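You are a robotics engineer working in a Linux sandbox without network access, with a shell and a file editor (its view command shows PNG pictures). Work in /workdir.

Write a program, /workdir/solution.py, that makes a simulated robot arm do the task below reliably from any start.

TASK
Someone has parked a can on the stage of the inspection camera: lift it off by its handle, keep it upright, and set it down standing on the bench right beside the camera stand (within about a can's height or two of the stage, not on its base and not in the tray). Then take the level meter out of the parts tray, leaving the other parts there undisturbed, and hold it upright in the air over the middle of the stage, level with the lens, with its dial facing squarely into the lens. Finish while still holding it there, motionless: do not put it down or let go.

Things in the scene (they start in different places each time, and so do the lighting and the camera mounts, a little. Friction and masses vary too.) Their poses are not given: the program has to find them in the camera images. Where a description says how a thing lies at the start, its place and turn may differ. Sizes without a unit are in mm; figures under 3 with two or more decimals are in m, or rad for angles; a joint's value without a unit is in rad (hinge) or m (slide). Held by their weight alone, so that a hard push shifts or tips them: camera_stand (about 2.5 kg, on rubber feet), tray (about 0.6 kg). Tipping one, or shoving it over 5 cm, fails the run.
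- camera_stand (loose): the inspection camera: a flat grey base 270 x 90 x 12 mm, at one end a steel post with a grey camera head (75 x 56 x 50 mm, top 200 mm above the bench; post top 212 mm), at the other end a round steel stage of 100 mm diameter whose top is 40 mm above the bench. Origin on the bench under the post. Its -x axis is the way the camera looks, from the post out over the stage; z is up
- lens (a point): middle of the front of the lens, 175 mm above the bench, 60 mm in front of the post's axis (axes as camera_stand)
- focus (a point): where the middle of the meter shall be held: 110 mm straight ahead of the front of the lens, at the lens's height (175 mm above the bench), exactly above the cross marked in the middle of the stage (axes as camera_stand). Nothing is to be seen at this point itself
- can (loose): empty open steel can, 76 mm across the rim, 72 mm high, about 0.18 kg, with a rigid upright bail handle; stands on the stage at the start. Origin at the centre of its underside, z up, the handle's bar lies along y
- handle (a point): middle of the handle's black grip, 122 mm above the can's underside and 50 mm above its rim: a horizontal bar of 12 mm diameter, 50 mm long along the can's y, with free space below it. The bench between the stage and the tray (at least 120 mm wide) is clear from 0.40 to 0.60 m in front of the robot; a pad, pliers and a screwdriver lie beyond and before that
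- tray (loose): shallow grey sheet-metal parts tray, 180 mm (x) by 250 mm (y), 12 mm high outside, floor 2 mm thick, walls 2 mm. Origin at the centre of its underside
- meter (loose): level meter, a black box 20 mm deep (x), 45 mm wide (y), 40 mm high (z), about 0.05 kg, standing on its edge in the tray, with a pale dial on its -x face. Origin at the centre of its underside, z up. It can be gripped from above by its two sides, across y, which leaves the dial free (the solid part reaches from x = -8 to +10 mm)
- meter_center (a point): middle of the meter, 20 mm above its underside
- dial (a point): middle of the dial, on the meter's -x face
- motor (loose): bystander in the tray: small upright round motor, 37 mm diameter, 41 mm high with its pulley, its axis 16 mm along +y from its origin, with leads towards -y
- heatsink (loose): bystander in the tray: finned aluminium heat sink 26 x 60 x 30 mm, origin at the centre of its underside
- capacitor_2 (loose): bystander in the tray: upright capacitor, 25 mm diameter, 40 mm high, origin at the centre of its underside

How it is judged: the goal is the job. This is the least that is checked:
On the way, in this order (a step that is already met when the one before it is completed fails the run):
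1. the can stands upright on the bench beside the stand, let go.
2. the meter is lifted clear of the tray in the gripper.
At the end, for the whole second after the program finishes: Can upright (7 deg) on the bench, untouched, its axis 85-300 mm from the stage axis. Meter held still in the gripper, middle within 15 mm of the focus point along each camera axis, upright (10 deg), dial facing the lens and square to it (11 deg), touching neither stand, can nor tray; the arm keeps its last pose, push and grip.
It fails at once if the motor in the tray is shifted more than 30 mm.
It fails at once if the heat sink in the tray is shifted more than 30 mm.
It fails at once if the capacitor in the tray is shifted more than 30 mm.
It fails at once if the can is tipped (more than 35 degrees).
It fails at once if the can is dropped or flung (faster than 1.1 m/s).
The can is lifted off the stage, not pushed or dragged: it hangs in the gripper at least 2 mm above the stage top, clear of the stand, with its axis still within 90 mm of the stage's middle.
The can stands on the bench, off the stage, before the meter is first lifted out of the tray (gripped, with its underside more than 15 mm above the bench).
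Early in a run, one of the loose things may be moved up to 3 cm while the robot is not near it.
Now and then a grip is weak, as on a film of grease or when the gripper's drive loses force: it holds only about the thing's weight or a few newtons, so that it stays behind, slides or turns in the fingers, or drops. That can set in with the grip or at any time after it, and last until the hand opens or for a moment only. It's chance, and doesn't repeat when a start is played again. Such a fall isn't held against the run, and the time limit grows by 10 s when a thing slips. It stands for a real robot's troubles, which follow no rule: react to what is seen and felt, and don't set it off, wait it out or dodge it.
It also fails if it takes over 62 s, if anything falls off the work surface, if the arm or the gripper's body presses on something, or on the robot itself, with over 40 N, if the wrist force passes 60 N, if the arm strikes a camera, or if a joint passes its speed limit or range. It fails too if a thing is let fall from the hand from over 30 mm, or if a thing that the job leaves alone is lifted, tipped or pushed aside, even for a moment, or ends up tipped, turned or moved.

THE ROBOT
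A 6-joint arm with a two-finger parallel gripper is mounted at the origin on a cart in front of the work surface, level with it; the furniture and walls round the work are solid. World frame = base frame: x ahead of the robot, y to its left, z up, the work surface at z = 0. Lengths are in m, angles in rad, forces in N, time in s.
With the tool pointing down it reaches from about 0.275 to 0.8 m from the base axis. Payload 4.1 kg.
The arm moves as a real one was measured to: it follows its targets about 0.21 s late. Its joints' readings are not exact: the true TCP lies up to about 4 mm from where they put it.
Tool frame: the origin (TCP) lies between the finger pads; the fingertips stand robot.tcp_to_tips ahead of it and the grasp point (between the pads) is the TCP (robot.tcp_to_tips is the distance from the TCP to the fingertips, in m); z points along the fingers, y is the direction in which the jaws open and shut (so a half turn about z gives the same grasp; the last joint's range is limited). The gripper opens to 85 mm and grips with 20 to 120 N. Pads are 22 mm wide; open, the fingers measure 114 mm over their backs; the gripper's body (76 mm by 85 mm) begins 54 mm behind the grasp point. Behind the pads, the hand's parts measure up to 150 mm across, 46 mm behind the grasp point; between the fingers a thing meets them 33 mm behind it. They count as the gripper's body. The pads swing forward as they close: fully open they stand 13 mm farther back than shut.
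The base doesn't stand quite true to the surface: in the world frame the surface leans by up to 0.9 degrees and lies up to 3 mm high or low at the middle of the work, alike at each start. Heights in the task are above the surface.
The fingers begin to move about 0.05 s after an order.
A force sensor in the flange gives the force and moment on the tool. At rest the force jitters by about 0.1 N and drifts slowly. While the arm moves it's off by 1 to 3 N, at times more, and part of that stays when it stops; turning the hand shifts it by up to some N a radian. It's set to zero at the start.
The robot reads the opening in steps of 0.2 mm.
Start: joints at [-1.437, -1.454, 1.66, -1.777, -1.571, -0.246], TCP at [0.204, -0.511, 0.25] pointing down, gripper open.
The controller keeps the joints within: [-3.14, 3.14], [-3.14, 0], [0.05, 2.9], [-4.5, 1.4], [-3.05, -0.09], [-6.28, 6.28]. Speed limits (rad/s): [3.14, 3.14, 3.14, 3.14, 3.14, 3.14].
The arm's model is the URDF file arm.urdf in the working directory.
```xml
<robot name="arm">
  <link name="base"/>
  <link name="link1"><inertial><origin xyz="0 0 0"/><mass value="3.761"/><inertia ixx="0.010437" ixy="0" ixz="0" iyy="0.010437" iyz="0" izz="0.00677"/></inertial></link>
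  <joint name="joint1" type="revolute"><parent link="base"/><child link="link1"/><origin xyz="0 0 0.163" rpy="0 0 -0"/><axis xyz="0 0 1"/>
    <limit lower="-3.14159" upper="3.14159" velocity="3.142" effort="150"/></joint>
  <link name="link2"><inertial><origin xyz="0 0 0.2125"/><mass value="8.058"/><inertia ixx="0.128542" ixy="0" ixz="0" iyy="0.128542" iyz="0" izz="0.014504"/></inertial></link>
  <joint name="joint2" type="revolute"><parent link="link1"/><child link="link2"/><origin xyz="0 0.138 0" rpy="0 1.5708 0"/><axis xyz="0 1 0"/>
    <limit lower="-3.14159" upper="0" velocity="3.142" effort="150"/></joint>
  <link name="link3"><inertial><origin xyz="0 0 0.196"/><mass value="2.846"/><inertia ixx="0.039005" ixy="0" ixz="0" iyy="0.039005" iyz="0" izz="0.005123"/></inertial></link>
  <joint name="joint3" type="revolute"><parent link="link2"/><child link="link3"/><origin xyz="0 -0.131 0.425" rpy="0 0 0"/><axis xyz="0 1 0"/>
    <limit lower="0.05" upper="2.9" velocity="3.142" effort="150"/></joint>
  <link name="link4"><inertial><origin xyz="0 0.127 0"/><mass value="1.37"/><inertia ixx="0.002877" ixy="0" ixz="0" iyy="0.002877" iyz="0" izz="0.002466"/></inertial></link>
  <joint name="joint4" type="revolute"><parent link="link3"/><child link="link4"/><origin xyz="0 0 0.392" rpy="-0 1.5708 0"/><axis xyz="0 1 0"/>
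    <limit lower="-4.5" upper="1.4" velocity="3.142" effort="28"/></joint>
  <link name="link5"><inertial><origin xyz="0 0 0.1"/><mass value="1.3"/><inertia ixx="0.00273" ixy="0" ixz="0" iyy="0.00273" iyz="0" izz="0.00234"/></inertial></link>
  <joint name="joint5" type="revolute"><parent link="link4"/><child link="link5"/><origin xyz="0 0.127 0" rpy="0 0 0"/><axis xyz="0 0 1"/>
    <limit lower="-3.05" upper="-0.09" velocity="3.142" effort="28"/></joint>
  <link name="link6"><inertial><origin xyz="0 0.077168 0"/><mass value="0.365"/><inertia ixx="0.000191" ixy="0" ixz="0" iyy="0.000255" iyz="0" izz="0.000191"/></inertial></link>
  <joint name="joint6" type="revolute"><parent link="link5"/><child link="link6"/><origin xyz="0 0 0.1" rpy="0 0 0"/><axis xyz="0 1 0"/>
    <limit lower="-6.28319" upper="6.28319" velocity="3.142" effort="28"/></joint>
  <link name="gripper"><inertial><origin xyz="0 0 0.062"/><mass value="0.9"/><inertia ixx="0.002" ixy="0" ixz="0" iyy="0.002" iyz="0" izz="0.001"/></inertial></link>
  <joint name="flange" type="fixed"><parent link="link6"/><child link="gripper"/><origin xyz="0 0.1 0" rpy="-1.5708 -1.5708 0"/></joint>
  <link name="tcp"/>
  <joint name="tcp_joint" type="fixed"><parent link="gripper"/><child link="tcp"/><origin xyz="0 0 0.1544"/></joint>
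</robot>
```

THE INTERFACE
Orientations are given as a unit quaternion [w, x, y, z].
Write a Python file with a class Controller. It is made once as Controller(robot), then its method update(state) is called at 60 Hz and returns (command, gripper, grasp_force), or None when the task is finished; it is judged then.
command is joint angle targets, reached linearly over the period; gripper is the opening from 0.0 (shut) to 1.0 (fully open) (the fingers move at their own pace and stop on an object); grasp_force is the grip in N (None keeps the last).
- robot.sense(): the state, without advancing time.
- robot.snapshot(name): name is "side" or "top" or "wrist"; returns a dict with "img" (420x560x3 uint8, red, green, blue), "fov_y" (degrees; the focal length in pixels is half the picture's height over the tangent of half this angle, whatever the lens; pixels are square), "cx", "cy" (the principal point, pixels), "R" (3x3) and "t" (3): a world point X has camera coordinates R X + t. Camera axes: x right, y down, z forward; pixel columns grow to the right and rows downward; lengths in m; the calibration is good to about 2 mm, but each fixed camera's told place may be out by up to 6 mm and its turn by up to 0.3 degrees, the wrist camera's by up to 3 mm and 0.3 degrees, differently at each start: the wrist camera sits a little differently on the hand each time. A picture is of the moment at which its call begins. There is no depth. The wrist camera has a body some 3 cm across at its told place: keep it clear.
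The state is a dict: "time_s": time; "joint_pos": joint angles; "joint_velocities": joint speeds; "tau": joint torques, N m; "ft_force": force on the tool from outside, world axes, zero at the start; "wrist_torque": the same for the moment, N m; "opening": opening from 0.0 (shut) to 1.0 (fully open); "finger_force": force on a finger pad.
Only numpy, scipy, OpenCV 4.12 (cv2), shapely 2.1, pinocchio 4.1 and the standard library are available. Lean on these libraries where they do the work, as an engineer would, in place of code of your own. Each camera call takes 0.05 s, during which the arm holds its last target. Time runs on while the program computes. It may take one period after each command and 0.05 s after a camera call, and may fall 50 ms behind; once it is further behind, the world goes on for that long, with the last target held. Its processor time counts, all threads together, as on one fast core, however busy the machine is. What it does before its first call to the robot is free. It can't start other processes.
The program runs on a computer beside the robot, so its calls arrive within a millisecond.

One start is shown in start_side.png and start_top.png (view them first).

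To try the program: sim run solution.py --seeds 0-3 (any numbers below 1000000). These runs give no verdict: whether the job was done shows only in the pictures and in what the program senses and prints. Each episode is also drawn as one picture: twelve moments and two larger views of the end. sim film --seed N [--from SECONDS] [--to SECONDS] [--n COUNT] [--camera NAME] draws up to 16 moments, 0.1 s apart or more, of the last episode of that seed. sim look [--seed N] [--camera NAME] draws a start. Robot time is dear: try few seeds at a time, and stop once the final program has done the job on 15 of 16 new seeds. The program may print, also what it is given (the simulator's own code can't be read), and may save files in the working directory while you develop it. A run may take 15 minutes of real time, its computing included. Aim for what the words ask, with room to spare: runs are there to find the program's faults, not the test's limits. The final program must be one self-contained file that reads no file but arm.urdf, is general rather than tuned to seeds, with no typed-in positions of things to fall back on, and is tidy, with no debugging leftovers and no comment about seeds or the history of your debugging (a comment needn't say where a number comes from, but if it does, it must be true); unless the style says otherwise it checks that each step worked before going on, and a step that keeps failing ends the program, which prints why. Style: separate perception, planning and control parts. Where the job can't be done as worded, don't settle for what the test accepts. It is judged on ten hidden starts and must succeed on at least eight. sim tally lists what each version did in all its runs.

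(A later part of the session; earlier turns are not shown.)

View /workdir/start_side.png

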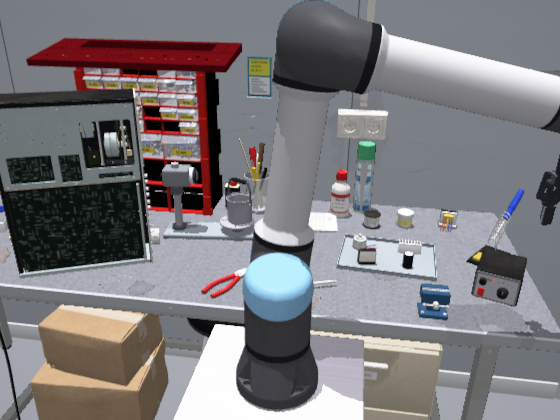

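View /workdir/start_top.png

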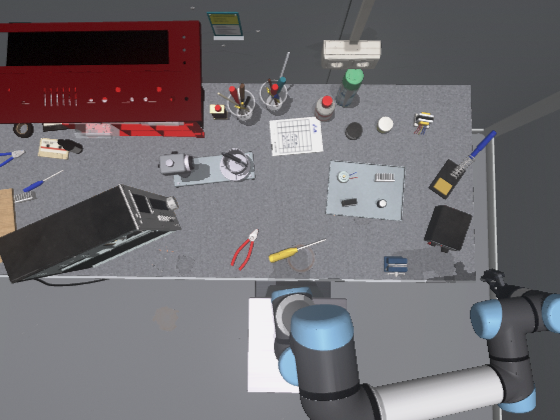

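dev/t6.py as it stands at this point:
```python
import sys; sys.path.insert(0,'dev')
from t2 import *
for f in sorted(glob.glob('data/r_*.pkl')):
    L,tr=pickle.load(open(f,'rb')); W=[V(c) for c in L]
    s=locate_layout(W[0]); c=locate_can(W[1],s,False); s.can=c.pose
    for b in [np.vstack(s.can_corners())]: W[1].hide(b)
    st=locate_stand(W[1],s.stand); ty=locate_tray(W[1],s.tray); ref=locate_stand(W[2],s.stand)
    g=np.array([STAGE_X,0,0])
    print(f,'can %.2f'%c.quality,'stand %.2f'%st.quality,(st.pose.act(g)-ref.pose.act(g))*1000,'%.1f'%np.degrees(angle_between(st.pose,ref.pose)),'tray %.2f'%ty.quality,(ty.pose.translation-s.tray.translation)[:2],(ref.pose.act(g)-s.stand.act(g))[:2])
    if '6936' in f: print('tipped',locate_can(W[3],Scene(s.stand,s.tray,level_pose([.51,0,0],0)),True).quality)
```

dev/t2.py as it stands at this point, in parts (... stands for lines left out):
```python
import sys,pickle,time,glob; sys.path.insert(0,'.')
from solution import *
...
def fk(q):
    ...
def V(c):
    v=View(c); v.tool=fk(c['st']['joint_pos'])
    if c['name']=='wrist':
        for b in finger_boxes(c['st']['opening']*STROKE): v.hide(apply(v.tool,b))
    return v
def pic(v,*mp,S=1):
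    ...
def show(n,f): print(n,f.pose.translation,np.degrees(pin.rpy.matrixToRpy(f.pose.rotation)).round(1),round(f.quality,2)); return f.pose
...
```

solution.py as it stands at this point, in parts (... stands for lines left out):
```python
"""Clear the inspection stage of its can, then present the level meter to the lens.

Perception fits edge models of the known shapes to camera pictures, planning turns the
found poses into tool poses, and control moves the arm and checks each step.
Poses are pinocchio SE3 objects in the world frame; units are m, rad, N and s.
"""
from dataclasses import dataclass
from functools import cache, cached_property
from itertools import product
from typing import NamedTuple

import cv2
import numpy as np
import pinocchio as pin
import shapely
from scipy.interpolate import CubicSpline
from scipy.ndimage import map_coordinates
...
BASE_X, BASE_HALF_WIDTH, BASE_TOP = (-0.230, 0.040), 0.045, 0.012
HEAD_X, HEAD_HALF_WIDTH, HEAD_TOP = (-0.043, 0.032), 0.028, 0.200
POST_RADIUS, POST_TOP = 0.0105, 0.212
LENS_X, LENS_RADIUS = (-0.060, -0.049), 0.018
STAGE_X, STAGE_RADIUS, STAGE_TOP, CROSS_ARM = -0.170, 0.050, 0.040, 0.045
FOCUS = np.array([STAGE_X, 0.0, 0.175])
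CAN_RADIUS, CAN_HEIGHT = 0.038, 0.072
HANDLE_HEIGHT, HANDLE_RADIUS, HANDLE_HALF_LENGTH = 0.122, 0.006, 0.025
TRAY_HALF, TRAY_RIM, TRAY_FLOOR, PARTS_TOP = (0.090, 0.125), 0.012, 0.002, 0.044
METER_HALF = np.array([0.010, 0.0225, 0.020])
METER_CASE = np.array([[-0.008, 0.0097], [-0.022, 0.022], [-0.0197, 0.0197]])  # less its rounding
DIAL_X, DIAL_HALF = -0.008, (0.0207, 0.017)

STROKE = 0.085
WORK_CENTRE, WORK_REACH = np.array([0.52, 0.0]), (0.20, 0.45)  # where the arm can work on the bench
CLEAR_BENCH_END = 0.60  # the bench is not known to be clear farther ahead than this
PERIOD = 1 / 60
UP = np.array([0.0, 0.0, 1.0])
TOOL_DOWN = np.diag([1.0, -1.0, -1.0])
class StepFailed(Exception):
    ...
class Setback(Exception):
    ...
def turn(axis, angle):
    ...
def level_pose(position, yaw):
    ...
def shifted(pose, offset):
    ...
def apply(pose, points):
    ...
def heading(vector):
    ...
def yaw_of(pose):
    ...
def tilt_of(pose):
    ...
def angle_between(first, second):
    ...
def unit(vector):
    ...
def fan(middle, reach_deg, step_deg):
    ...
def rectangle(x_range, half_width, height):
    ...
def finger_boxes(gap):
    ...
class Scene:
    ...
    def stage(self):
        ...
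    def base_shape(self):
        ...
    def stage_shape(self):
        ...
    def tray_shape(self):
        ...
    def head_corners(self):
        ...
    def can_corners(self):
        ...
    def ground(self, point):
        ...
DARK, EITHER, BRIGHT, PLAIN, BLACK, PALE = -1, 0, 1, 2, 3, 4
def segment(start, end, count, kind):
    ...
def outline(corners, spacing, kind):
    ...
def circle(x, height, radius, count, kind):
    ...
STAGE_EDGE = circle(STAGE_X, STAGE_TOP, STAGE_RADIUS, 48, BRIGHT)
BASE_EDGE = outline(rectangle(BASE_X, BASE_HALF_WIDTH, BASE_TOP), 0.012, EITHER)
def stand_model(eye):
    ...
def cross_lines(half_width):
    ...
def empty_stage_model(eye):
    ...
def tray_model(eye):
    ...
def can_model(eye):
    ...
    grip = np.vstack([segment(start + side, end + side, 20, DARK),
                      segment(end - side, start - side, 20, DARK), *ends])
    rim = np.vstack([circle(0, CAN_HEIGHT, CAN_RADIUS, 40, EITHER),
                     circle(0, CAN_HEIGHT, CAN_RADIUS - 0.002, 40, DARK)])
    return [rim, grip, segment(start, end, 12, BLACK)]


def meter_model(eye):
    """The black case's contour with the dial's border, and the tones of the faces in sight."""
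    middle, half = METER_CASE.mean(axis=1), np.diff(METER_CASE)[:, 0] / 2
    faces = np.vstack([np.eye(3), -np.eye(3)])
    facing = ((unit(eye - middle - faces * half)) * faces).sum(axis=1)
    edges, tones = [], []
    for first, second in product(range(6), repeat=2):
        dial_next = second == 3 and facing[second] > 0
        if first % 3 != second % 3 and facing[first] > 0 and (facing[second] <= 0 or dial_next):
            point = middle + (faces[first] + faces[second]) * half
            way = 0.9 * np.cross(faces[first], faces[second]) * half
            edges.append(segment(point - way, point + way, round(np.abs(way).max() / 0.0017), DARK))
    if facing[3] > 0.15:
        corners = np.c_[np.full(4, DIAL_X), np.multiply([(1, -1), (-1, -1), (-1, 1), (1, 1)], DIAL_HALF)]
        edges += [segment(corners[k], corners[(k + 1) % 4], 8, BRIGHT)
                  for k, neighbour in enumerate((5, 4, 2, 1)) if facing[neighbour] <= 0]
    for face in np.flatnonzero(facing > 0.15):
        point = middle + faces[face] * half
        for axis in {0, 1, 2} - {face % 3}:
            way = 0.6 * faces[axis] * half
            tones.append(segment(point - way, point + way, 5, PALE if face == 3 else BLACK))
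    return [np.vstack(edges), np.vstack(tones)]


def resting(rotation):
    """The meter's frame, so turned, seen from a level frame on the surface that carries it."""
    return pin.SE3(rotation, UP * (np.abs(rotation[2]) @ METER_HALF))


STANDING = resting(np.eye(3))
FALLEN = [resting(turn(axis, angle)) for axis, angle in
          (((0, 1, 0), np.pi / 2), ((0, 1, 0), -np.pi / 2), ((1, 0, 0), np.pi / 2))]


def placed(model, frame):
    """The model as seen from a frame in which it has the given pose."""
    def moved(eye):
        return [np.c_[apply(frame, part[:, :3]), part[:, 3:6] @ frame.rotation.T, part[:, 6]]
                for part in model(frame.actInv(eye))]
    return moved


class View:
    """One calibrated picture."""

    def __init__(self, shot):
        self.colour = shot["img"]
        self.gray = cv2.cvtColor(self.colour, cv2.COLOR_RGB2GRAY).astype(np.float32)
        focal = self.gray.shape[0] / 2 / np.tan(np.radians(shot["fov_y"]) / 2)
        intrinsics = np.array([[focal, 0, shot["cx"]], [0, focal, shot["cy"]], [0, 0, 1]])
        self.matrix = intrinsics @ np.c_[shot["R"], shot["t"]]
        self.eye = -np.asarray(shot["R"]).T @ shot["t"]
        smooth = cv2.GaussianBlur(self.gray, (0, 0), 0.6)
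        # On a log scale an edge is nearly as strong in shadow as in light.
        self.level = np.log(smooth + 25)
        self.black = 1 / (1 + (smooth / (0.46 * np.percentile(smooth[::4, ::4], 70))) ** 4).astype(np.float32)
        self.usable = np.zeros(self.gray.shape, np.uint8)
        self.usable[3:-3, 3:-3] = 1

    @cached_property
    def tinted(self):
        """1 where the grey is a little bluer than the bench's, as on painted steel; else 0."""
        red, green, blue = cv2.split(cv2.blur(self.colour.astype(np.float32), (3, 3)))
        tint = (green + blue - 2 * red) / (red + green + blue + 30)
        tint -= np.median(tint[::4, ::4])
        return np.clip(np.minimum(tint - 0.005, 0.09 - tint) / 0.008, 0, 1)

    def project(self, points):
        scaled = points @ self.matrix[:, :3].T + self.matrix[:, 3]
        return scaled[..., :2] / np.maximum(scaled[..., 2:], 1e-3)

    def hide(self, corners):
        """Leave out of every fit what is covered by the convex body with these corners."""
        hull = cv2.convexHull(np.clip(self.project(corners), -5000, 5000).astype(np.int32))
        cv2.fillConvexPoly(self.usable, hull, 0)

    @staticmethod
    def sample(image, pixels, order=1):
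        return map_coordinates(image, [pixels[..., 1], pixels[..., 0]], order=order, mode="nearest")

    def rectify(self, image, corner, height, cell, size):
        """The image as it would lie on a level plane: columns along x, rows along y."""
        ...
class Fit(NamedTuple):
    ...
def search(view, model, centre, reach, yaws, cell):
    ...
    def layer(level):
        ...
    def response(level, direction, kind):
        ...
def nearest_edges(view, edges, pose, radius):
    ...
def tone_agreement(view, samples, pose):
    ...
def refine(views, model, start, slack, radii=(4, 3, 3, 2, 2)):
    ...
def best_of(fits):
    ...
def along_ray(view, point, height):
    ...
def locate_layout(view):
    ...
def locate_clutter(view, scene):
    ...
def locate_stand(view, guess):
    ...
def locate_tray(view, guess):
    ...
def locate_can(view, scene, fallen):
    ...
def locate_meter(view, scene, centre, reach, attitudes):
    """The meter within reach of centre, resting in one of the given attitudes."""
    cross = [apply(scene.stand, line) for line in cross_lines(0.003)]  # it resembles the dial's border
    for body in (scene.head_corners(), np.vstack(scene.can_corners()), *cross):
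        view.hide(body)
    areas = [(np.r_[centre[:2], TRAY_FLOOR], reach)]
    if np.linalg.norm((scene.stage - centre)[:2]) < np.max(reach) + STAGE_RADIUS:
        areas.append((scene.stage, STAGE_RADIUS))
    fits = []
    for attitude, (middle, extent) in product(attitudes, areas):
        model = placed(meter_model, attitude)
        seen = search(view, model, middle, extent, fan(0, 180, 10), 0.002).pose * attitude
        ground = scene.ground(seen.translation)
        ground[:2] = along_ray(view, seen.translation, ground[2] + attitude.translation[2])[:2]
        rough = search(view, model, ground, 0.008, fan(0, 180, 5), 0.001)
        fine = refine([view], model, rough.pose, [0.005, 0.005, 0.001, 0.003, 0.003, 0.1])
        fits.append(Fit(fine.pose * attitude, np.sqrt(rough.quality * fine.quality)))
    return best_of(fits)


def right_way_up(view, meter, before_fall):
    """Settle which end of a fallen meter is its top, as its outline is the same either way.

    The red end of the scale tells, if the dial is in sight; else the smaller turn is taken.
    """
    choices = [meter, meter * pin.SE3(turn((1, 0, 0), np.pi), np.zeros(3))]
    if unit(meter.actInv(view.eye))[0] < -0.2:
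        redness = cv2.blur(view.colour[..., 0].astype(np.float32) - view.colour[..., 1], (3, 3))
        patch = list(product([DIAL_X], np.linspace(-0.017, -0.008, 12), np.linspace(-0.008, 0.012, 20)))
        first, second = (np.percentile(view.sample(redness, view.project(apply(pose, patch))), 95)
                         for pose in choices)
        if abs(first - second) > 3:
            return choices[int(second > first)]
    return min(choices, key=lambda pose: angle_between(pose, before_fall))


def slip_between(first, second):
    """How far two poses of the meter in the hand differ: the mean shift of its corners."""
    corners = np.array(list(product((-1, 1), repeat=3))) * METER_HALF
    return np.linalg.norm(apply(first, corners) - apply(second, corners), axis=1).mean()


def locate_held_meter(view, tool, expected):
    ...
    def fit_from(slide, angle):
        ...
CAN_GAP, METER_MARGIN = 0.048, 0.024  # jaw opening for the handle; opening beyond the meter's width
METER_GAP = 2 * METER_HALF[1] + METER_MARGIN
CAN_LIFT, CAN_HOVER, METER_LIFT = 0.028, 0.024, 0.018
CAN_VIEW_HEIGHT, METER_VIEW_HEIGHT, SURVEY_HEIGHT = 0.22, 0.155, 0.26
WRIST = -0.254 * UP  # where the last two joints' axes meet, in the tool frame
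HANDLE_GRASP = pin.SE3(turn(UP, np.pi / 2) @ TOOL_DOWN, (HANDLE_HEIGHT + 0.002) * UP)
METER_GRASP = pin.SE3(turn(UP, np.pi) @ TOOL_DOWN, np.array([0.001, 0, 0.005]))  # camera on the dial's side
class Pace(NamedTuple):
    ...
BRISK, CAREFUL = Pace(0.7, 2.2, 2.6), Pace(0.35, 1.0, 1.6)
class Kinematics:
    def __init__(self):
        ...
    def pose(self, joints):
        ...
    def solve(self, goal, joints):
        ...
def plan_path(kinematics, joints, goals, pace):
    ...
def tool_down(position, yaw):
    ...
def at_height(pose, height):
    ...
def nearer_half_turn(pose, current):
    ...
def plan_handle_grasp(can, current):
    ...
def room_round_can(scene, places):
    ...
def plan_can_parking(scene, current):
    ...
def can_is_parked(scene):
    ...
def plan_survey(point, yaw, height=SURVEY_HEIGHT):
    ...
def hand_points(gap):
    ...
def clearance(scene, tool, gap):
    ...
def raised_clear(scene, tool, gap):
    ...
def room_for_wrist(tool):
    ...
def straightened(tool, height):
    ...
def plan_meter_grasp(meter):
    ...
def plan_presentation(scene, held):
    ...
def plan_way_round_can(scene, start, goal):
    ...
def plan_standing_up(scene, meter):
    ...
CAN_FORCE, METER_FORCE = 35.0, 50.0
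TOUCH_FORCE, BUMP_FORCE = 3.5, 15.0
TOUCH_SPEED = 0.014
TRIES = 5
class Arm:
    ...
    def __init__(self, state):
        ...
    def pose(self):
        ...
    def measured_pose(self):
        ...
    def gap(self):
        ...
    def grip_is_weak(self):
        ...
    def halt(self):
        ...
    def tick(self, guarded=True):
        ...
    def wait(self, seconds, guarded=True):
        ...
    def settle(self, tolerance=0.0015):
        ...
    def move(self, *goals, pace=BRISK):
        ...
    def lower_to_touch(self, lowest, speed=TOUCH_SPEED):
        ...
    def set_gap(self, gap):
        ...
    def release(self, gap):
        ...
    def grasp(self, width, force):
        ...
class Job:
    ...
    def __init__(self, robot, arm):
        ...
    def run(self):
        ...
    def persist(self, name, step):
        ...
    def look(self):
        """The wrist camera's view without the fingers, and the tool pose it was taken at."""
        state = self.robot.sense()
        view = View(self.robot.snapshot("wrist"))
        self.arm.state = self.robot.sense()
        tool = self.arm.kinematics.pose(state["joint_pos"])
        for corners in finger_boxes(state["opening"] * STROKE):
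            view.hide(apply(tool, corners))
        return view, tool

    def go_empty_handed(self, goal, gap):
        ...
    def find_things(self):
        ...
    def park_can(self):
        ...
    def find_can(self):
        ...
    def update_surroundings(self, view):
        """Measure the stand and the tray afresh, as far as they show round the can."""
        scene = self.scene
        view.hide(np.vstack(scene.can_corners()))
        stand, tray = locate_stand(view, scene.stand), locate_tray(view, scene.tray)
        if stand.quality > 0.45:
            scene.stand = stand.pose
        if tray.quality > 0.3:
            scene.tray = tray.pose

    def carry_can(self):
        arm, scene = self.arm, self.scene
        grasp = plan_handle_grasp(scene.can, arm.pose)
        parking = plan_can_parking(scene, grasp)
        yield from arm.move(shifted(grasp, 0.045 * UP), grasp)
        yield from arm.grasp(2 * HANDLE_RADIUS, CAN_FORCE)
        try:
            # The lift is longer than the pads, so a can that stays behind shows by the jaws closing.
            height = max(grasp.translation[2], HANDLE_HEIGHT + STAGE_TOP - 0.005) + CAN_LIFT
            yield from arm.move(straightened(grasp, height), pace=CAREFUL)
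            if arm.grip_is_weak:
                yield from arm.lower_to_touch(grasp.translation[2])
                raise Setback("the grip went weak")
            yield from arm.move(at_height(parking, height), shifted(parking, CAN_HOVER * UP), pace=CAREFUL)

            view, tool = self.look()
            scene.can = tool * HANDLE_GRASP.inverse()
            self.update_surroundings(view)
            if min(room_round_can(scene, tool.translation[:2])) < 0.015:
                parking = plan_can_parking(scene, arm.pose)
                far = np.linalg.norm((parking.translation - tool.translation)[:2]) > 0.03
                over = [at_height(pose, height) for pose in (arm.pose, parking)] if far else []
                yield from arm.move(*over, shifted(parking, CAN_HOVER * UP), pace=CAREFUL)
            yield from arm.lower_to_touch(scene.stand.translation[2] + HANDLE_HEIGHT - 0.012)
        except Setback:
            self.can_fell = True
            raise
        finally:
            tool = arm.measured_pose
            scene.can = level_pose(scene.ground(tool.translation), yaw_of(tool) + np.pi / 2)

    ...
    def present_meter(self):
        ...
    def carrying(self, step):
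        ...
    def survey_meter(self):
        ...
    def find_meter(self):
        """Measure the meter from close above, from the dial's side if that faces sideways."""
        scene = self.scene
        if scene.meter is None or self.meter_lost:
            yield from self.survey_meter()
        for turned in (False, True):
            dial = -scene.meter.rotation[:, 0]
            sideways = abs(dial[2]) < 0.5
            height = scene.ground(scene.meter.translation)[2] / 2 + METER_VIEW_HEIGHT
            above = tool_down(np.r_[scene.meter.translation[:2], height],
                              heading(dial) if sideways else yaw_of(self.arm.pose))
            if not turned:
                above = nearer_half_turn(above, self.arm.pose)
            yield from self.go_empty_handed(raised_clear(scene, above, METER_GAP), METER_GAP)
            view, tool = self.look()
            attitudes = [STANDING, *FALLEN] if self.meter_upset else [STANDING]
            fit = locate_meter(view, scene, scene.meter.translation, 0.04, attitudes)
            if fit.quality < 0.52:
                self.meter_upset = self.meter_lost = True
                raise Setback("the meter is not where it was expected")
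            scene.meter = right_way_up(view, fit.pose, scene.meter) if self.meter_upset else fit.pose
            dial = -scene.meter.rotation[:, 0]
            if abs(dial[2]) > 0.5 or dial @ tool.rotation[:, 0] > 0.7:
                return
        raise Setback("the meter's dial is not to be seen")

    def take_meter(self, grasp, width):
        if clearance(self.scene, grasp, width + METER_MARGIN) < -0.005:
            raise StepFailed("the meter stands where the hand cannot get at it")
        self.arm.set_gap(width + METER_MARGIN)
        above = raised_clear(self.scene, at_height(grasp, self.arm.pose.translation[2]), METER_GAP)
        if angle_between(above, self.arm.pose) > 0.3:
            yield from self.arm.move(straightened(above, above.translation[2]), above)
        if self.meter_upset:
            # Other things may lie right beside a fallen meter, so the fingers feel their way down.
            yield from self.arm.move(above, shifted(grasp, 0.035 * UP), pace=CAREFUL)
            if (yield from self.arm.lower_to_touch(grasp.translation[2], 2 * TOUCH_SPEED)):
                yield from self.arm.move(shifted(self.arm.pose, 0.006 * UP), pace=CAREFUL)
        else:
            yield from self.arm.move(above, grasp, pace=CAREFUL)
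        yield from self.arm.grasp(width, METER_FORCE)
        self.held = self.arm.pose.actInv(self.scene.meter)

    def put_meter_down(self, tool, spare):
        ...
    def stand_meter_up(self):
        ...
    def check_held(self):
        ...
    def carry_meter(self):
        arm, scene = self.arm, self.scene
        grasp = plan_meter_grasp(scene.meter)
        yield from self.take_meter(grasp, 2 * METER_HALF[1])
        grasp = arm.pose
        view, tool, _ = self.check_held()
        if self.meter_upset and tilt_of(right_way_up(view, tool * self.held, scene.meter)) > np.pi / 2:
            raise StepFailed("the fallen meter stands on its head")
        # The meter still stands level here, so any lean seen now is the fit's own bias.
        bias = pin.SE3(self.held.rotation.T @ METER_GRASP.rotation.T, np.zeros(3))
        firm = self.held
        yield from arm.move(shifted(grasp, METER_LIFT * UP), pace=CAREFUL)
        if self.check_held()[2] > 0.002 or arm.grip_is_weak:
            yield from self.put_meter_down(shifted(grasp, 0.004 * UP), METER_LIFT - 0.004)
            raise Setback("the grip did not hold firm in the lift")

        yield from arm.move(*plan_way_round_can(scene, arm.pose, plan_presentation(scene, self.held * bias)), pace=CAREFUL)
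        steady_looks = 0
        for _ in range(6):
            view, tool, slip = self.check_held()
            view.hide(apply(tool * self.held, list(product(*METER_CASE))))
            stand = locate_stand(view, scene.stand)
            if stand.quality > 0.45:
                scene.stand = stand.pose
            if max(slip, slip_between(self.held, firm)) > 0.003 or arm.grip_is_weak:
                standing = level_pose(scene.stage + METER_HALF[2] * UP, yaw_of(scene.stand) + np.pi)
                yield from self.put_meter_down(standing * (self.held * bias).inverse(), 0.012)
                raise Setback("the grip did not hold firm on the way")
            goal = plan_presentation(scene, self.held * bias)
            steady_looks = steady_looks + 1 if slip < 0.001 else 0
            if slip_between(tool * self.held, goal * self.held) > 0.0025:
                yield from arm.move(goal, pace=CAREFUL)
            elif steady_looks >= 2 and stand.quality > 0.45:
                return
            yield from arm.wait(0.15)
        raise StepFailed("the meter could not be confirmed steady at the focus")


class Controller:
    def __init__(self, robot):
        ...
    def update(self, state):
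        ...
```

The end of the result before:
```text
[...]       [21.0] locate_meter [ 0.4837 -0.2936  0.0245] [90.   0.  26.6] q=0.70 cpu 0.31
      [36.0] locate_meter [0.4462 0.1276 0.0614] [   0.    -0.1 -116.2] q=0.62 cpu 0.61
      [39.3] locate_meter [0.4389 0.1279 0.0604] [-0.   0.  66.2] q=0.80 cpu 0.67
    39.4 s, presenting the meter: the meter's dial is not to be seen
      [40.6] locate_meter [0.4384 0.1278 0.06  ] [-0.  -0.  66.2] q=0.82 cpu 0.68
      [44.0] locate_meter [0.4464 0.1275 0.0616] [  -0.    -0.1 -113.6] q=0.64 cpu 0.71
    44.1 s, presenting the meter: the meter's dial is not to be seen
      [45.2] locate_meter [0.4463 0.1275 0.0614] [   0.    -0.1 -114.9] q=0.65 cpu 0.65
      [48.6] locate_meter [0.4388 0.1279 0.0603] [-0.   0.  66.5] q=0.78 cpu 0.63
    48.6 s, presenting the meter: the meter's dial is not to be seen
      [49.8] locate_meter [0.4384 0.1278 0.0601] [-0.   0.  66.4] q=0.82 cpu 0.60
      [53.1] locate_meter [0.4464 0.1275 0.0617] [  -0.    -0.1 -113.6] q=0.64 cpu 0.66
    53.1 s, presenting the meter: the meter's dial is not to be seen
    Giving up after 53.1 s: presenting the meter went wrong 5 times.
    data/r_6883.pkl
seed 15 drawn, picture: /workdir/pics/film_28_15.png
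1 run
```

```bash
cd /workdir; python3 - <<'E'
import sys; sys.path.insert(0,'dev')
from t2 import *
L,tr=pickle.load(open('data/r_7365.pkl','rb'));L2,tr=pickle.load(open('data/r_6883.pkl','rb'))
z=lambda c: cv2.resize(c['img'][140:350,100:380,::-1],None,fx=2,fy=2,interpolation=cv2.INTER_CUBIC)
cv2.imwrite('m.png',np.vstack([np.hstack([z(L[i]) for i in (-5,-4,-3)]),np.hstack([z(L2[i]) for i in (-11,-10,-9)])]))
E
```

View /workdir/m.png

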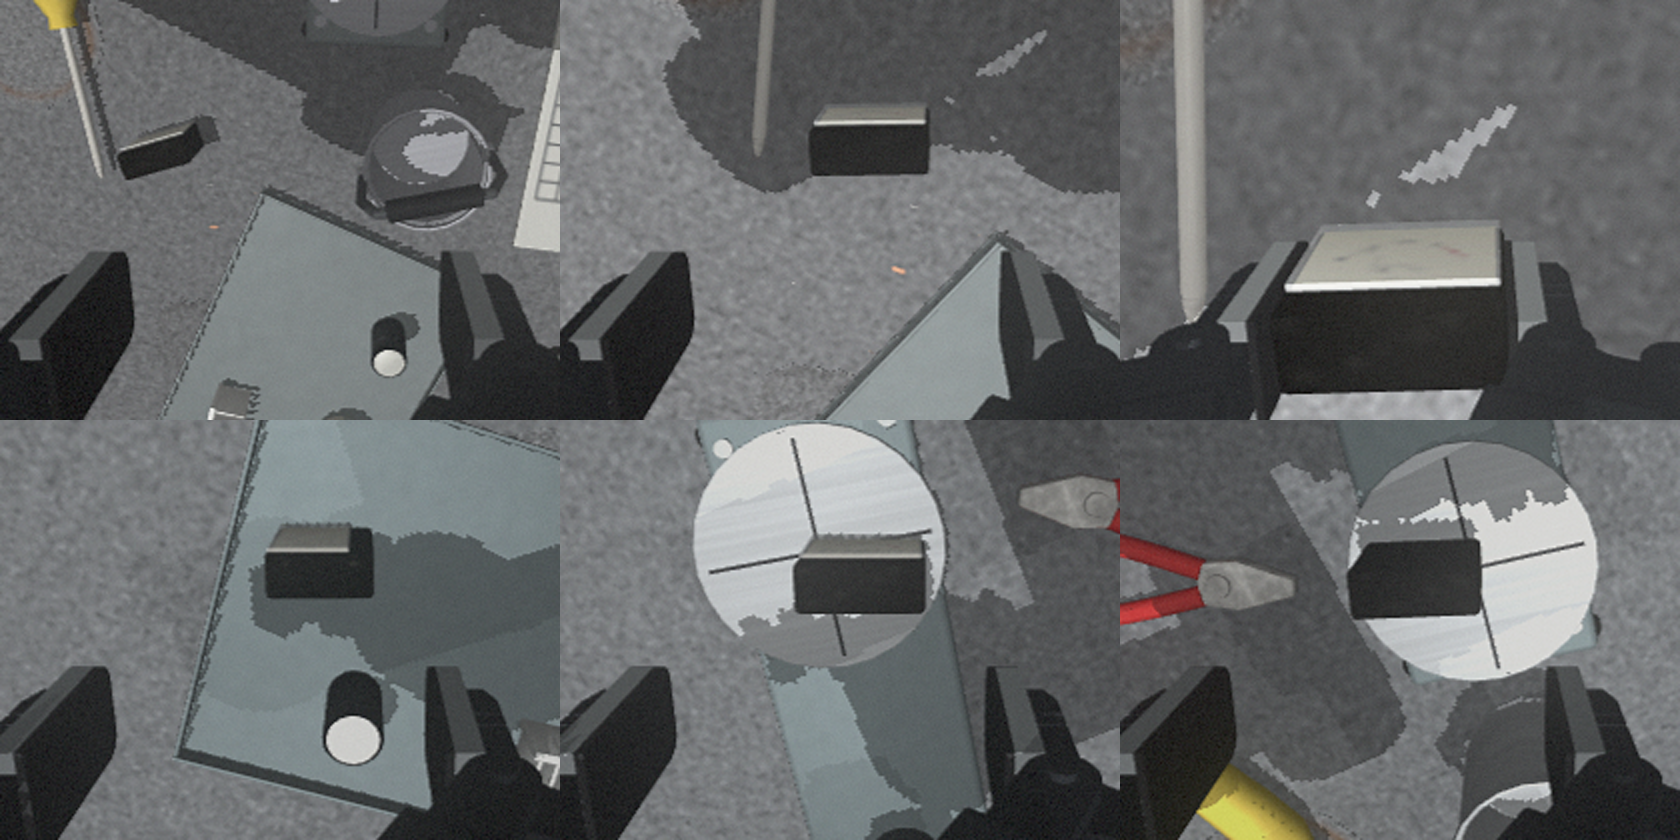

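```bash
cd /workdir; python3 - <<'E'
s=open('solution.py').read()
def rep(a,b):
    global s
    assert s.count(a)==1,(s.count(a),a); s=s.replace(a,b)
def between(a,b,new):
    global s
    i=s.index(a); j=s.index(b,i); s=s[:i]+new+s[j:]
rep("DIAL_X, DIAL_HALF = -0.008, (0.0207, 0.017)","DIAL_X, DIAL_HALF_WIDTH, DIAL_Z = -0.0095, 0.021, (-0.012, 0.019)  # a black strip is left below the dial")
between("def meter_model","def resting",'''def meter_model(eye):
    """The black case's contour with the dial's border, and the tones of the faces in sight."""
    middle, half = METER_CASE.mean(axis=1), np.diff(METER_CASE)[:, 0] / 2
    faces = np.vstack([np.eye(3), -np.eye(3)])
    left, top, front, right, bottom = 1, 2, 3, 4, 5
    facing = (unit(eye - middle - faces * half) * faces).sum(axis=1)
    edges, tones = [], []
    for face, neighbour in product(np.flatnonzero(facing > 0), range(6)):
        if face == front:  # the dial stands proud and hides the case's border but for a steep look at the strip
            shows = neighbour == bottom and facing[bottom] <= 0 and facing[front] > 0.33
        else:
            shows = face % 3 != neighbour % 3 and (facing[neighbour] <= 0 or neighbour == front)
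            shows = shows and (face, neighbour) != (bottom, front) or facing[front] <= 0 and shows
        if shows:
            point = middle + (faces[face] + faces[neighbour]) * half
            way = 0.9 * np.cross(faces[face], faces[neighbour]) * half
            edges.append(segment(point - way, point + way, round(np.abs(way).max() / 0.0017), DARK))
    if facing[front] > 0:
        low, high = DIAL_Z
        corners = [(DIAL_X, y * DIAL_HALF_WIDTH, z) for y, z in ((1, low), (-1, low), (-1, high), (1, high))]
        for k, neighbour in enumerate((bottom, right, top, left)):
            on_strip = neighbour == bottom and (facing[front] > 0.33 or facing[bottom] > 0)
            if on_strip or facing[neighbour] <= 0:
                edges.append(segment(corners[k], corners[(k + 1) % 4], 10, BRIGHT if on_strip else EITHER))
    for face in np.flatnonzero(facing > 0.15):
        point = middle + faces[face] * half if face != front else np.array([DIAL_X, 0, np.mean(DIAL_Z)])
        for axis in {0, 1, 2} - {face % 3}:
            way = 0.6 * faces[axis] * half
            tones.append(segment(point - way, point + way, 5, PALE if face == front else BLACK))
    return [np.vstack(edges), np.vstack(tones)]


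''')
rep('''            shows = face % 3 != neighbour % 3 and (facing[neighbour] <= 0 or neighbour == front)
            shows = shows and (face, neighbour) != (bottom, front) or facing[front] <= 0 and shows
''','''            shows = face % 3 != neighbour % 3 and (facing[neighbour] <= 0 or neighbour == front and face != bottom)
''')
rep("((1, 0, 0), np.pi / 2))]","((1, 0, 0), np.pi / 2), ((1, 0, 0), -np.pi / 2))]")
between("def right_way_up","def slip_between",'''def right_way_up(view, meter, before_fall):
    """Settle which end of a fallen meter is its top, as its outline is the same either way.

    The strip below the dial tells, if that face is in sight; else the smaller turn is taken.
    """
    choices = [meter, meter * pin.SE3(turn((1, 0, 0), np.pi), np.zeros(3))]
    if unit(meter.actInv(view.eye))[0] < -0.15:
        first, second = (refine([view], meter_model, pose, [0.002] * 3 + [0.005] * 3).quality for pose in choices)
        if abs(first - second) > 0.1:
            return choices[int(second > first)]
    return min(choices, key=lambda pose: angle_between(pose, before_fall))


''')
open('solution.py','w').write(s)
E
cat > dev/t9.py <<'E'
import sys; sys.path.insert(0,'dev')
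from t2 import *
def ud(view,meter): return np.round([refine([view], meter_model, pose, [0.002] * 3 + [0.005] * 3).quality for pose in [meter, meter * pin.SE3(turn((1, 0, 0), np.pi), np.zeros(3))]],2)
out=[]
for f in sorted(glob.glob('data/r_*.pkl')):
    L,tr=pickle.load(open(f,'rb')); W=[V(c) for c in L]
    s=locate_layout(W[0]); 
    hov=[i for i,w in enumerate(W) if L[i]['name']=='wrist' and .15<w.tool.translation[2]<.18 and L[i]['st']['opening']>.7]
    held=[i for i,w in enumerate(W) if L[i]['name']=='wrist' and .5<L[i]['st']['opening']<.54]
    s.stand=locate_stand(W[2],s.stand).pose; s.can=level_pose([0,0,0],0)
    print(f)
    for i in hov[:3]:
        al=[locate_meter(W[i],s,W[i].tool.translation,.04,[A]) for A in [STANDING,*FALLEN]]; b=best_of(al)
        print('  hov',np.round([x.quality for x in al],2),'dial.x %.2f'%(-b.pose.rotation[:,0]@W[i].tool.rotation[:,0]),b.pose.translation,ud(W[i],b.pose))
        if '6883' in f: out.append(pic(W[i],(meter_model,b.pose),S=5)[900:1400,900:1540])
    for i in held[:1]+held[-1:]:
        h=locate_held_meter(W[i],W[i].tool,METER_GRASP.inverse()); print('  held',h.pose.translation,np.degrees(pin.rpy.matrixToRpy(h.pose.rotation)).round(1),round(h.quality,2),ud(W[i],W[i].tool*h.pose))
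    if len(out)<3 or len(out)==6: out.append(pic(W[i],(meter_model,W[i].tool*h.pose),S=5)[1200:1700,850:1490])
cv2.imwrite('m.png',np.vstack([np.hstack(out[i:i+3]) for i in (0,3)]))
E
python3 dev/t9.py
```

View /workdir/m.png

```text
data/r_2115.pkl
  hov [0.83 0.51 0.35 0.73 0.7 ] dial.x 1.00 [ 0.4842 -0.1646  0.0216] [0.8  0.53]
  held [0.0016 0.0006 0.0067] [180.    1.8 179.8] 0.97 [0.97 0.69]
  held [0.0017 0.0002 0.0064] [180.    2.1 179.8] 0.95 [0.94 0.76]
data/r_2935.pkl
  hov [0.89 0.55 0.39 0.58 0.58] dial.x 1.00 [ 0.5245 -0.1959  0.0217] [0.9 0.6]
  held [ 0.0008 -0.0001  0.0083] [ 180.     1.8 -179.9] 0.88 [0.87 0.66]
  held [ 0.0007 -0.0001  0.0083] [ 180.     2.  -179.9] 0.9 [0.9  0.71]
data/r_3609.pkl
  hov [0.91 0.45 0.35 0.61 0.62] dial.x 1.00 [ 0.4402 -0.1777  0.0222] [0.91 0.64]
  hov [0.67 0.49 0.42 0.86 0.75] dial.x 1.00 [ 0.463  -0.2294  0.0239] [0.83 0.65]
  hov [0.76 0.51 0.29 0.52 0.63] dial.x 1.00 [0.4792 0.1244 0.0605] [0.91 0.67]
  held [0.001  0.0006 0.0075] [180.    1.9 180. ] 0.94 [0.94 0.67]
  held [0.0007 0.0008 0.0048] [-180.     1.3 -179.9] 0.93 [0.93 0.67]
data/r_3850.pkl
  hov [0.84 0.46 0.36 0.66 0.62] dial.x 1.00 [ 0.3893 -0.2868  0.0216] [0.8 0.6]
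  hov [0.86 0.5  0.45 0.63 0.6 ] dial.x 1.00 [ 0.3885 -0.2882  0.0217] [0.84 0.59]
  held [ 0.0012 -0.0008  0.0092] [-180.     1.8 -179.9] 0.95 [0.93 0.69]
  held [ 0.0006 -0.0008  0.0098] [-180.     1.7 -179.9] 0.9 [0.9  0.66]
data/r_3950.pkl
  hov [0.91 0.48 0.34 0.58 0.68] dial.x 1.00 [ 0.4505 -0.2679  0.0217] [0.9  0.64]
  hov [0.8  0.44 0.46 0.74 0.75] dial.x -0.93 [0.4328 0.0245 0.0197] [0.73 0.73]
  hov [0.84 0.57 0.5  0.85 0.85] dial.x -0.30 [0.4434 0.0335 0.0227] [0.81 0.81]
  held [ 0.0013 -0.0002  0.0081] [-180.     1.7 -179.8] 0.93 [0.92 0.7 ]
  held [ 0.0013 -0.0002  0.008 ] [-180.     1.7 -179.8] 0.92 [0.92 0.7 ]
data/r_4932.pkl
  hov [0.89 0.47 0.38 0.6  0.64] dial.x 1.00 [ 0.5268 -0.11    0.022 ] [0.9  0.71]
  hov [0.89 0.46 0.37 0.63 0.6 ] dial.x 1.00 [ 0.5278 -0.1128  0.022 ] [0.87 0.66]
  held [ 0.0002 -0.0001  0.0096] [ 180.     1.9 -180. ] 0.9 [0.9  0.61]
  held [ 0.0002 -0.      0.0093] [ 180.     2.1 -179.9] 0.91 [0.91 0.63]
data/r_5100.pkl
  hov [0.82 0.46 0.34 0.57 0.56] dial.x 1.00 [ 0.433  -0.183   0.0215] [0.82 0.51]
  held [ 0.0009 -0.0002  0.0089] [-180.     1.9 -179.9] 0.92 [0.92 0.7 ]
  held [ 0.0008 -0.0001  0.0089] [-180.     2.1 -179.9] 0.94 [0.94 0.7 ]
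data/r_5910.pkl
  hov [0.84 0.54 0.43 0.7  0.63] dial.x 1.00 [ 0.4855 -0.1775  0.0218] [0.72 0.63]
  hov [0.84 0.51 0.39 0.67 0.62] dial.x 1.00 [ 0.4852 -0.1788  0.0217] [0.76 0.61]
  held [0.0013 0.0004 0.0061] [-180.     1.9 -179.7] 0.93 [0.94 0.55]
  held [0.001  0.0004 0.0062] [-180.     2.1 -179.8] 0.93 [0.95 0.58]
data/r_6280.pkl
  hov [0.87 0.43 0.45 0.6  0.56] dial.x 1.00 [ 0.4163 -0.2157  0.0225] [0.81 0.53]
  held [0.0009 0.     0.0082] [ 180.    2. -180.] 0.96 [0.96 0.7 ]
  held [0.0009 0.     0.0082] [-180.     2.1 -180. ] 0.95 [0.94 0.68]
data/r_6338.pkl
  hov [0.91 0.5  0.5  0.59 0.66] dial.x 1.00 [ 0.5862 -0.1723  0.0218] [0.92 0.66]
  held [0.0001 0.0005 0.0097] [-180.     1.9 -180. ] 0.93 [0.93 0.64]
  held [0.0006 0.0007 0.0085] [-180.     2.3 -180. ] 0.91 [0.93 0.7 ]
data/r_6341.pkl
  hov [0.86 0.45 0.41 0.6  0.61] dial.x 1.00 [ 0.4223 -0.1597  0.0215] [0.84 0.54]
  held [ 0.0004 -0.0001  0.0107] [180.    1.9 179.9] 0.93 [0.91 0.66]
  held [ 0.0004 -0.      0.0106] [180.    2.  179.9] 0.9 [0.9  0.68]
data/r_6883.pkl
  hov [0.85 0.4  0.42 0.58 0.63] dial.x 1.00 [ 0.4646 -0.2666  0.0222] [0.86 0.63]
  hov [0.67 0.4  0.44 0.85 0.76] dial.x 1.00 [ 0.4839 -0.2935  0.0242] [0.84 0.61]
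  hov [0.62 0.57 0.37 0.6  0.5 ] dial.x -1.00 [0.4462 0.1276 0.0614] [0.66 0.66]
  held [ 0.0011 -0.0007  0.0058] [-180.     2.1 -179.9] 0.87 [0.87 0.61]
  held [ 0.0008 -0.0006  0.0063] [ 180.    2. -180.] 0.86 [0.87 0.58]
data/r_6936.pkl
  hov [0.79 0.48 0.46 0.51 0.51] dial.x 1.00 [ 0.58   -0.2115  0.0227] [0.8  0.52]
  held [0.0009 0.0008 0.0071] [-180.     1.8 -179.9] 0.89 [0.91 0.66]
  held [0.0006 0.0005 0.0074] [-180.     2.1 -180. ] 0.92 [0.92 0.67]
data/r_7365.pkl
  hov [0.75 0.46 0.37 0.53 0.51] dial.x 1.00 [ 0.4911 -0.154   0.0219] [0.72 0.5 ]
  hov [0.82 0.41 0.4  0.58 0.45] dial.x 1.00 [ 0.3856 -0.0615  0.0207] [0.8  0.79]
  held [0.001  0.0005 0.0056] [180.    1.8 179.9] 0.86 [0.86 0.61]
  held [ 0.0033  0.0002 -0.0037] [179.9  14.5 179.7] 0.67 [0.67 0.48]
data/r_7510.pkl
  hov [0.86 0.45 0.43 0.62 0.57] dial.x 1.00 [ 0.5587 -0.076   0.0227] [0.86 0.69]
  hov [0.89 0.51 0.42 0.62 0.54] dial.x 1.00 [ 0.5592 -0.0747  0.0228] [0.89 0.73]
  hov [0.67 0.26 0.32 0.51 0.55] dial.x 1.00 [0.479  0.0831 0.0607] [0.82 0.84]
  held [0.0005 0.0014 0.0069] [-180.     1.7 -179.9] 0.93 [0.93 0.65]
  held [-0.0002  0.0013  0.0066] [-180.     0.5 -179.8] 0.93 [0.94 0.67]
```

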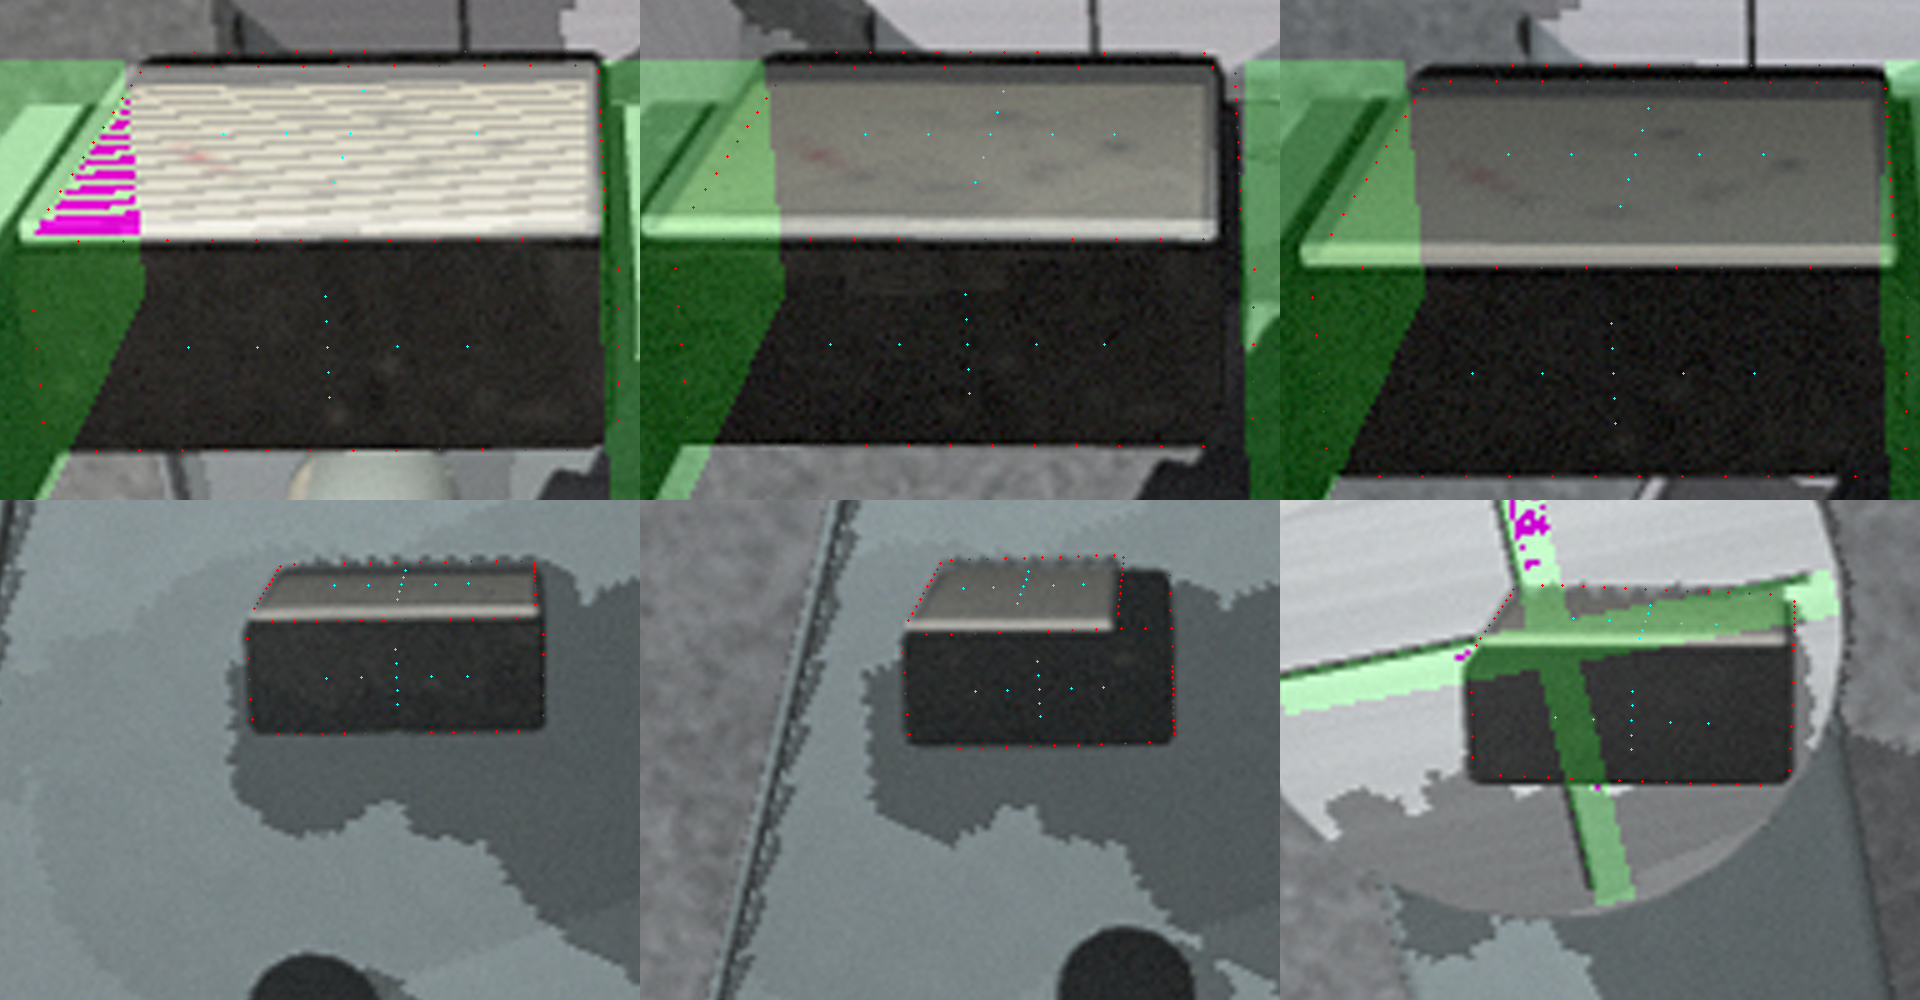

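```bash
cd /workdir; python3 - <<'E'
s=open('solution.py').read()
def rep(a,b):
    global s
    assert s.count(a)==1,(s.count(a),a); s=s.replace(a,b)
def between(a,b,new):
    global s
    i=s.index(a); j=s.index(b,i); s=s[:i]+new+s[j:]
between("    def hide(self","    @staticmethod",'''    def without(self, *bodies):
        """This view with whatever the convex bodies cover left out of every fit."""
        view = copy(self)
        view.usable = self.usable.copy()
        for corners in bodies:
            hull = cv2.convexHull(np.clip(self.project(corners), -5000, 5000).astype(np.int32))
            cv2.fillConvexPoly(view.usable, hull, 0)
        return view

''')
rep("from dataclasses","from copy import copy\nfrom dataclasses")
between("    cross = [apply(scene.stand","    areas = [",'''    open_view = view.without(scene.head_corners(), np.vstack(scene.can_corners()))
    crossless_view = open_view.without(*(apply(scene.stand, line) for line in cross_lines(0.003)))
''')
rep('''        model = placed(meter_model, attitude)
''','''        # A quarter of the stage between the cross's arms resembles a dial that faces up.
        view = crossless_view if attitude.rotation[2, 0] < -0.5 else open_view
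        model = placed(meter_model, attitude)
''')
rep('''        for corners in finger_boxes(state["opening"] * STROKE):
            view.hide(apply(tool, corners))
        return view, tool''','''        return view.without(*(apply(tool, box) for box in finger_boxes(state["opening"] * STROKE))), tool''')
rep("        view.hide(np.vstack(scene.can_corners()))\n","        view = view.without(np.vstack(scene.can_corners()))\n")
rep('''            view.hide(apply(tool * self.held, list(product(*METER_CASE))))
            stand = locate_stand(view, scene.stand)''','''            stand = locate_stand(view.without(apply(tool * self.held, METER_CORNERS)), scene.stand)''')
rep('''    corners = np.array(list(product((-1, 1), repeat=3))) * METER_HALF
    return np.linalg.norm(apply(first, corners) - apply(second, corners), axis=1).mean()''','''    return np.linalg.norm(apply(first, METER_CORNERS) - apply(second, METER_CORNERS), axis=1).mean()''')
rep("METER_CASE = np","METER_CORNERS = np.array(list(product((-1, 1), repeat=3))) * METER_HALF\nMETER_CASE = np")
rep("[meter, meter * pin.SE3(turn((1, 0, 0), np.pi), np.zeros(3))]","[meter, meter * UPENDED]")
rep("STANDING = resting(np.eye(3))","UPENDED = pin.SE3(turn((1, 0, 0), np.pi), np.zeros(3))\nSTANDING = resting(np.eye(3))")
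between("        view, tool, _ = self.check_held()","        firm = self.held",'''        view, tool = self.look()
        fit = locate_held_meter(view, tool, self.held)
        if self.meter_upset and locate_held_meter(view, tool, self.held * UPENDED).quality > fit.quality + 0.1:
            raise StepFailed("the fallen meter stands on its head")
        if fit.quality < 0.4 or angle_between(fit.pose, self.held) > np.radians(7):
            self.held, self.meter_upset = None, True
            raise Setback("the meter does not sit squarely in the fingers")
        # The meter still stands level here, so the small lean seen now is the fit's own bias.
        bias = pin.SE3(fit.pose.rotation.T @ self.held.rotation, np.zeros(3))
''')
rep("        firm = self.held\n","        firm = self.held = fit.pose\n")
rep("self.held = self.arm.pose.actInv(self.scene.meter)","self.held = self.arm.pose.actInv(self.scene.meter)")
open('solution.py','w').write(s)
t=open('dev/t2.py').read().replace("for b in finger_boxes(c['st']['opening']*STROKE): v.hide(apply(v.tool,b))","v=v.without(*[apply(v.tool,b) for b in finger_boxes(c['st']['opening']*STROKE)])")
open('dev/t2.py','w').write(t)
t=open('dev/t9.py').read().replace("ud(W[i],W[i].tool*h.pose))","'%.2f'%locate_held_meter(W[i],W[i].tool,METER_GRASP.inverse()*UPENDED).quality)")
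open('dev/t9.py','w').write(t)
E
python3 dev/t9.py | grep -A6 -E "6883|7365|7510|3609|2115"
```

```text
data/r_2115.pkl
  hov [0.83 0.51 0.35 0.73 0.7 ] dial.x 1.00 [ 0.4842 -0.1646  0.0216] [0.8  0.53]
  held [0.0016 0.0006 0.0067] [180.    1.8 179.8] 0.97 0.74
  held [0.0017 0.0002 0.0064] [180.    2.1 179.8] 0.95 0.77
data/r_2935.pkl
  hov [0.89 0.55 0.39 0.58 0.58] dial.x 1.00 [ 0.5245 -0.1959  0.0217] [0.9 0.6]
  held [ 0.0008 -0.0001  0.0083] [ 180.     1.8 -179.9] 0.88 0.65
--
data/r_3609.pkl
  hov [0.91 0.45 0.35 0.61 0.62] dial.x 1.00 [ 0.4402 -0.1777  0.0222] [0.91 0.64]
  hov [0.67 0.49 0.42 0.86 0.75] dial.x 1.00 [ 0.463  -0.2294  0.0239] [0.83 0.65]
  hov [0.9  0.51 0.5  0.7  0.75] dial.x 1.00 [0.4791 0.124  0.0612] [0.89 0.67]
  held [0.001  0.0006 0.0075] [180.    1.9 180. ] 0.94 0.72
  held [0.0007 0.0008 0.0048] [-180.     1.3 -179.9] 0.93 0.68
data/r_3850.pkl
--
data/r_6883.pkl
  hov [0.85 0.4  0.42 0.58 0.63] dial.x 1.00 [ 0.4646 -0.2666  0.0222] [0.86 0.63]
  hov [0.67 0.4  0.44 0.85 0.76] dial.x 1.00 [ 0.4839 -0.2935  0.0242] [0.84 0.61]
  hov [0.73 0.57 0.41 0.59 0.53] dial.x 1.00 [0.4455 0.1252 0.0609] [0.65 0.75]
  held [ 0.0011 -0.0007  0.0058] [-180.     2.1 -179.9] 0.87 0.61
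  held [ 0.0008 -0.0006  0.0063] [ 180.    2. -180.] 0.86 0.65
data/r_6936.pkl
  hov [0.79 0.48 0.46 0.51 0.51] dial.x 1.00 [ 0.58   -0.2115  0.0227] [0.8  0.52]
  held [0.0009 0.0008 0.0071] [-180.     1.8 -179.9] 0.89 0.68
  held [0.0006 0.0005 0.0074] [-180.     2.1 -180. ] 0.92 0.62
data/r_7365.pkl
  hov [0.75 0.46 0.37 0.53 0.51] dial.x 1.00 [ 0.4911 -0.154   0.0219] [0.72 0.5 ]
  hov [0.82 0.41 0.4  0.58 0.45] dial.x 1.00 [ 0.3856 -0.0615  0.0207] [0.8  0.79]
  held [0.001  0.0005 0.0056] [180.    1.8 179.9] 0.86 0.66
  held [ 0.0033  0.0002 -0.0037] [179.9  14.5 179.7] 0.67 0.81
data/r_7510.pkl
  hov [0.86 0.45 0.43 0.62 0.57] dial.x 1.00 [ 0.5587 -0.076   0.0227] [0.86 0.69]
  hov [0.89 0.51 0.42 0.62 0.54] dial.x 1.00 [ 0.5592 -0.0747  0.0228] [0.89 0.73]
  hov [0.86 0.26 0.41 0.59 0.62] dial.x 1.00 [0.4788 0.0831 0.0609] [0.82 0.71]
  held [0.0005 0.0014 0.0069] [-180.     1.7 -179.9] 0.93 0.71
  held [-0.0002  0.0013  0.0066] [-180.     0.5 -179.8] 0.93 0.68
```

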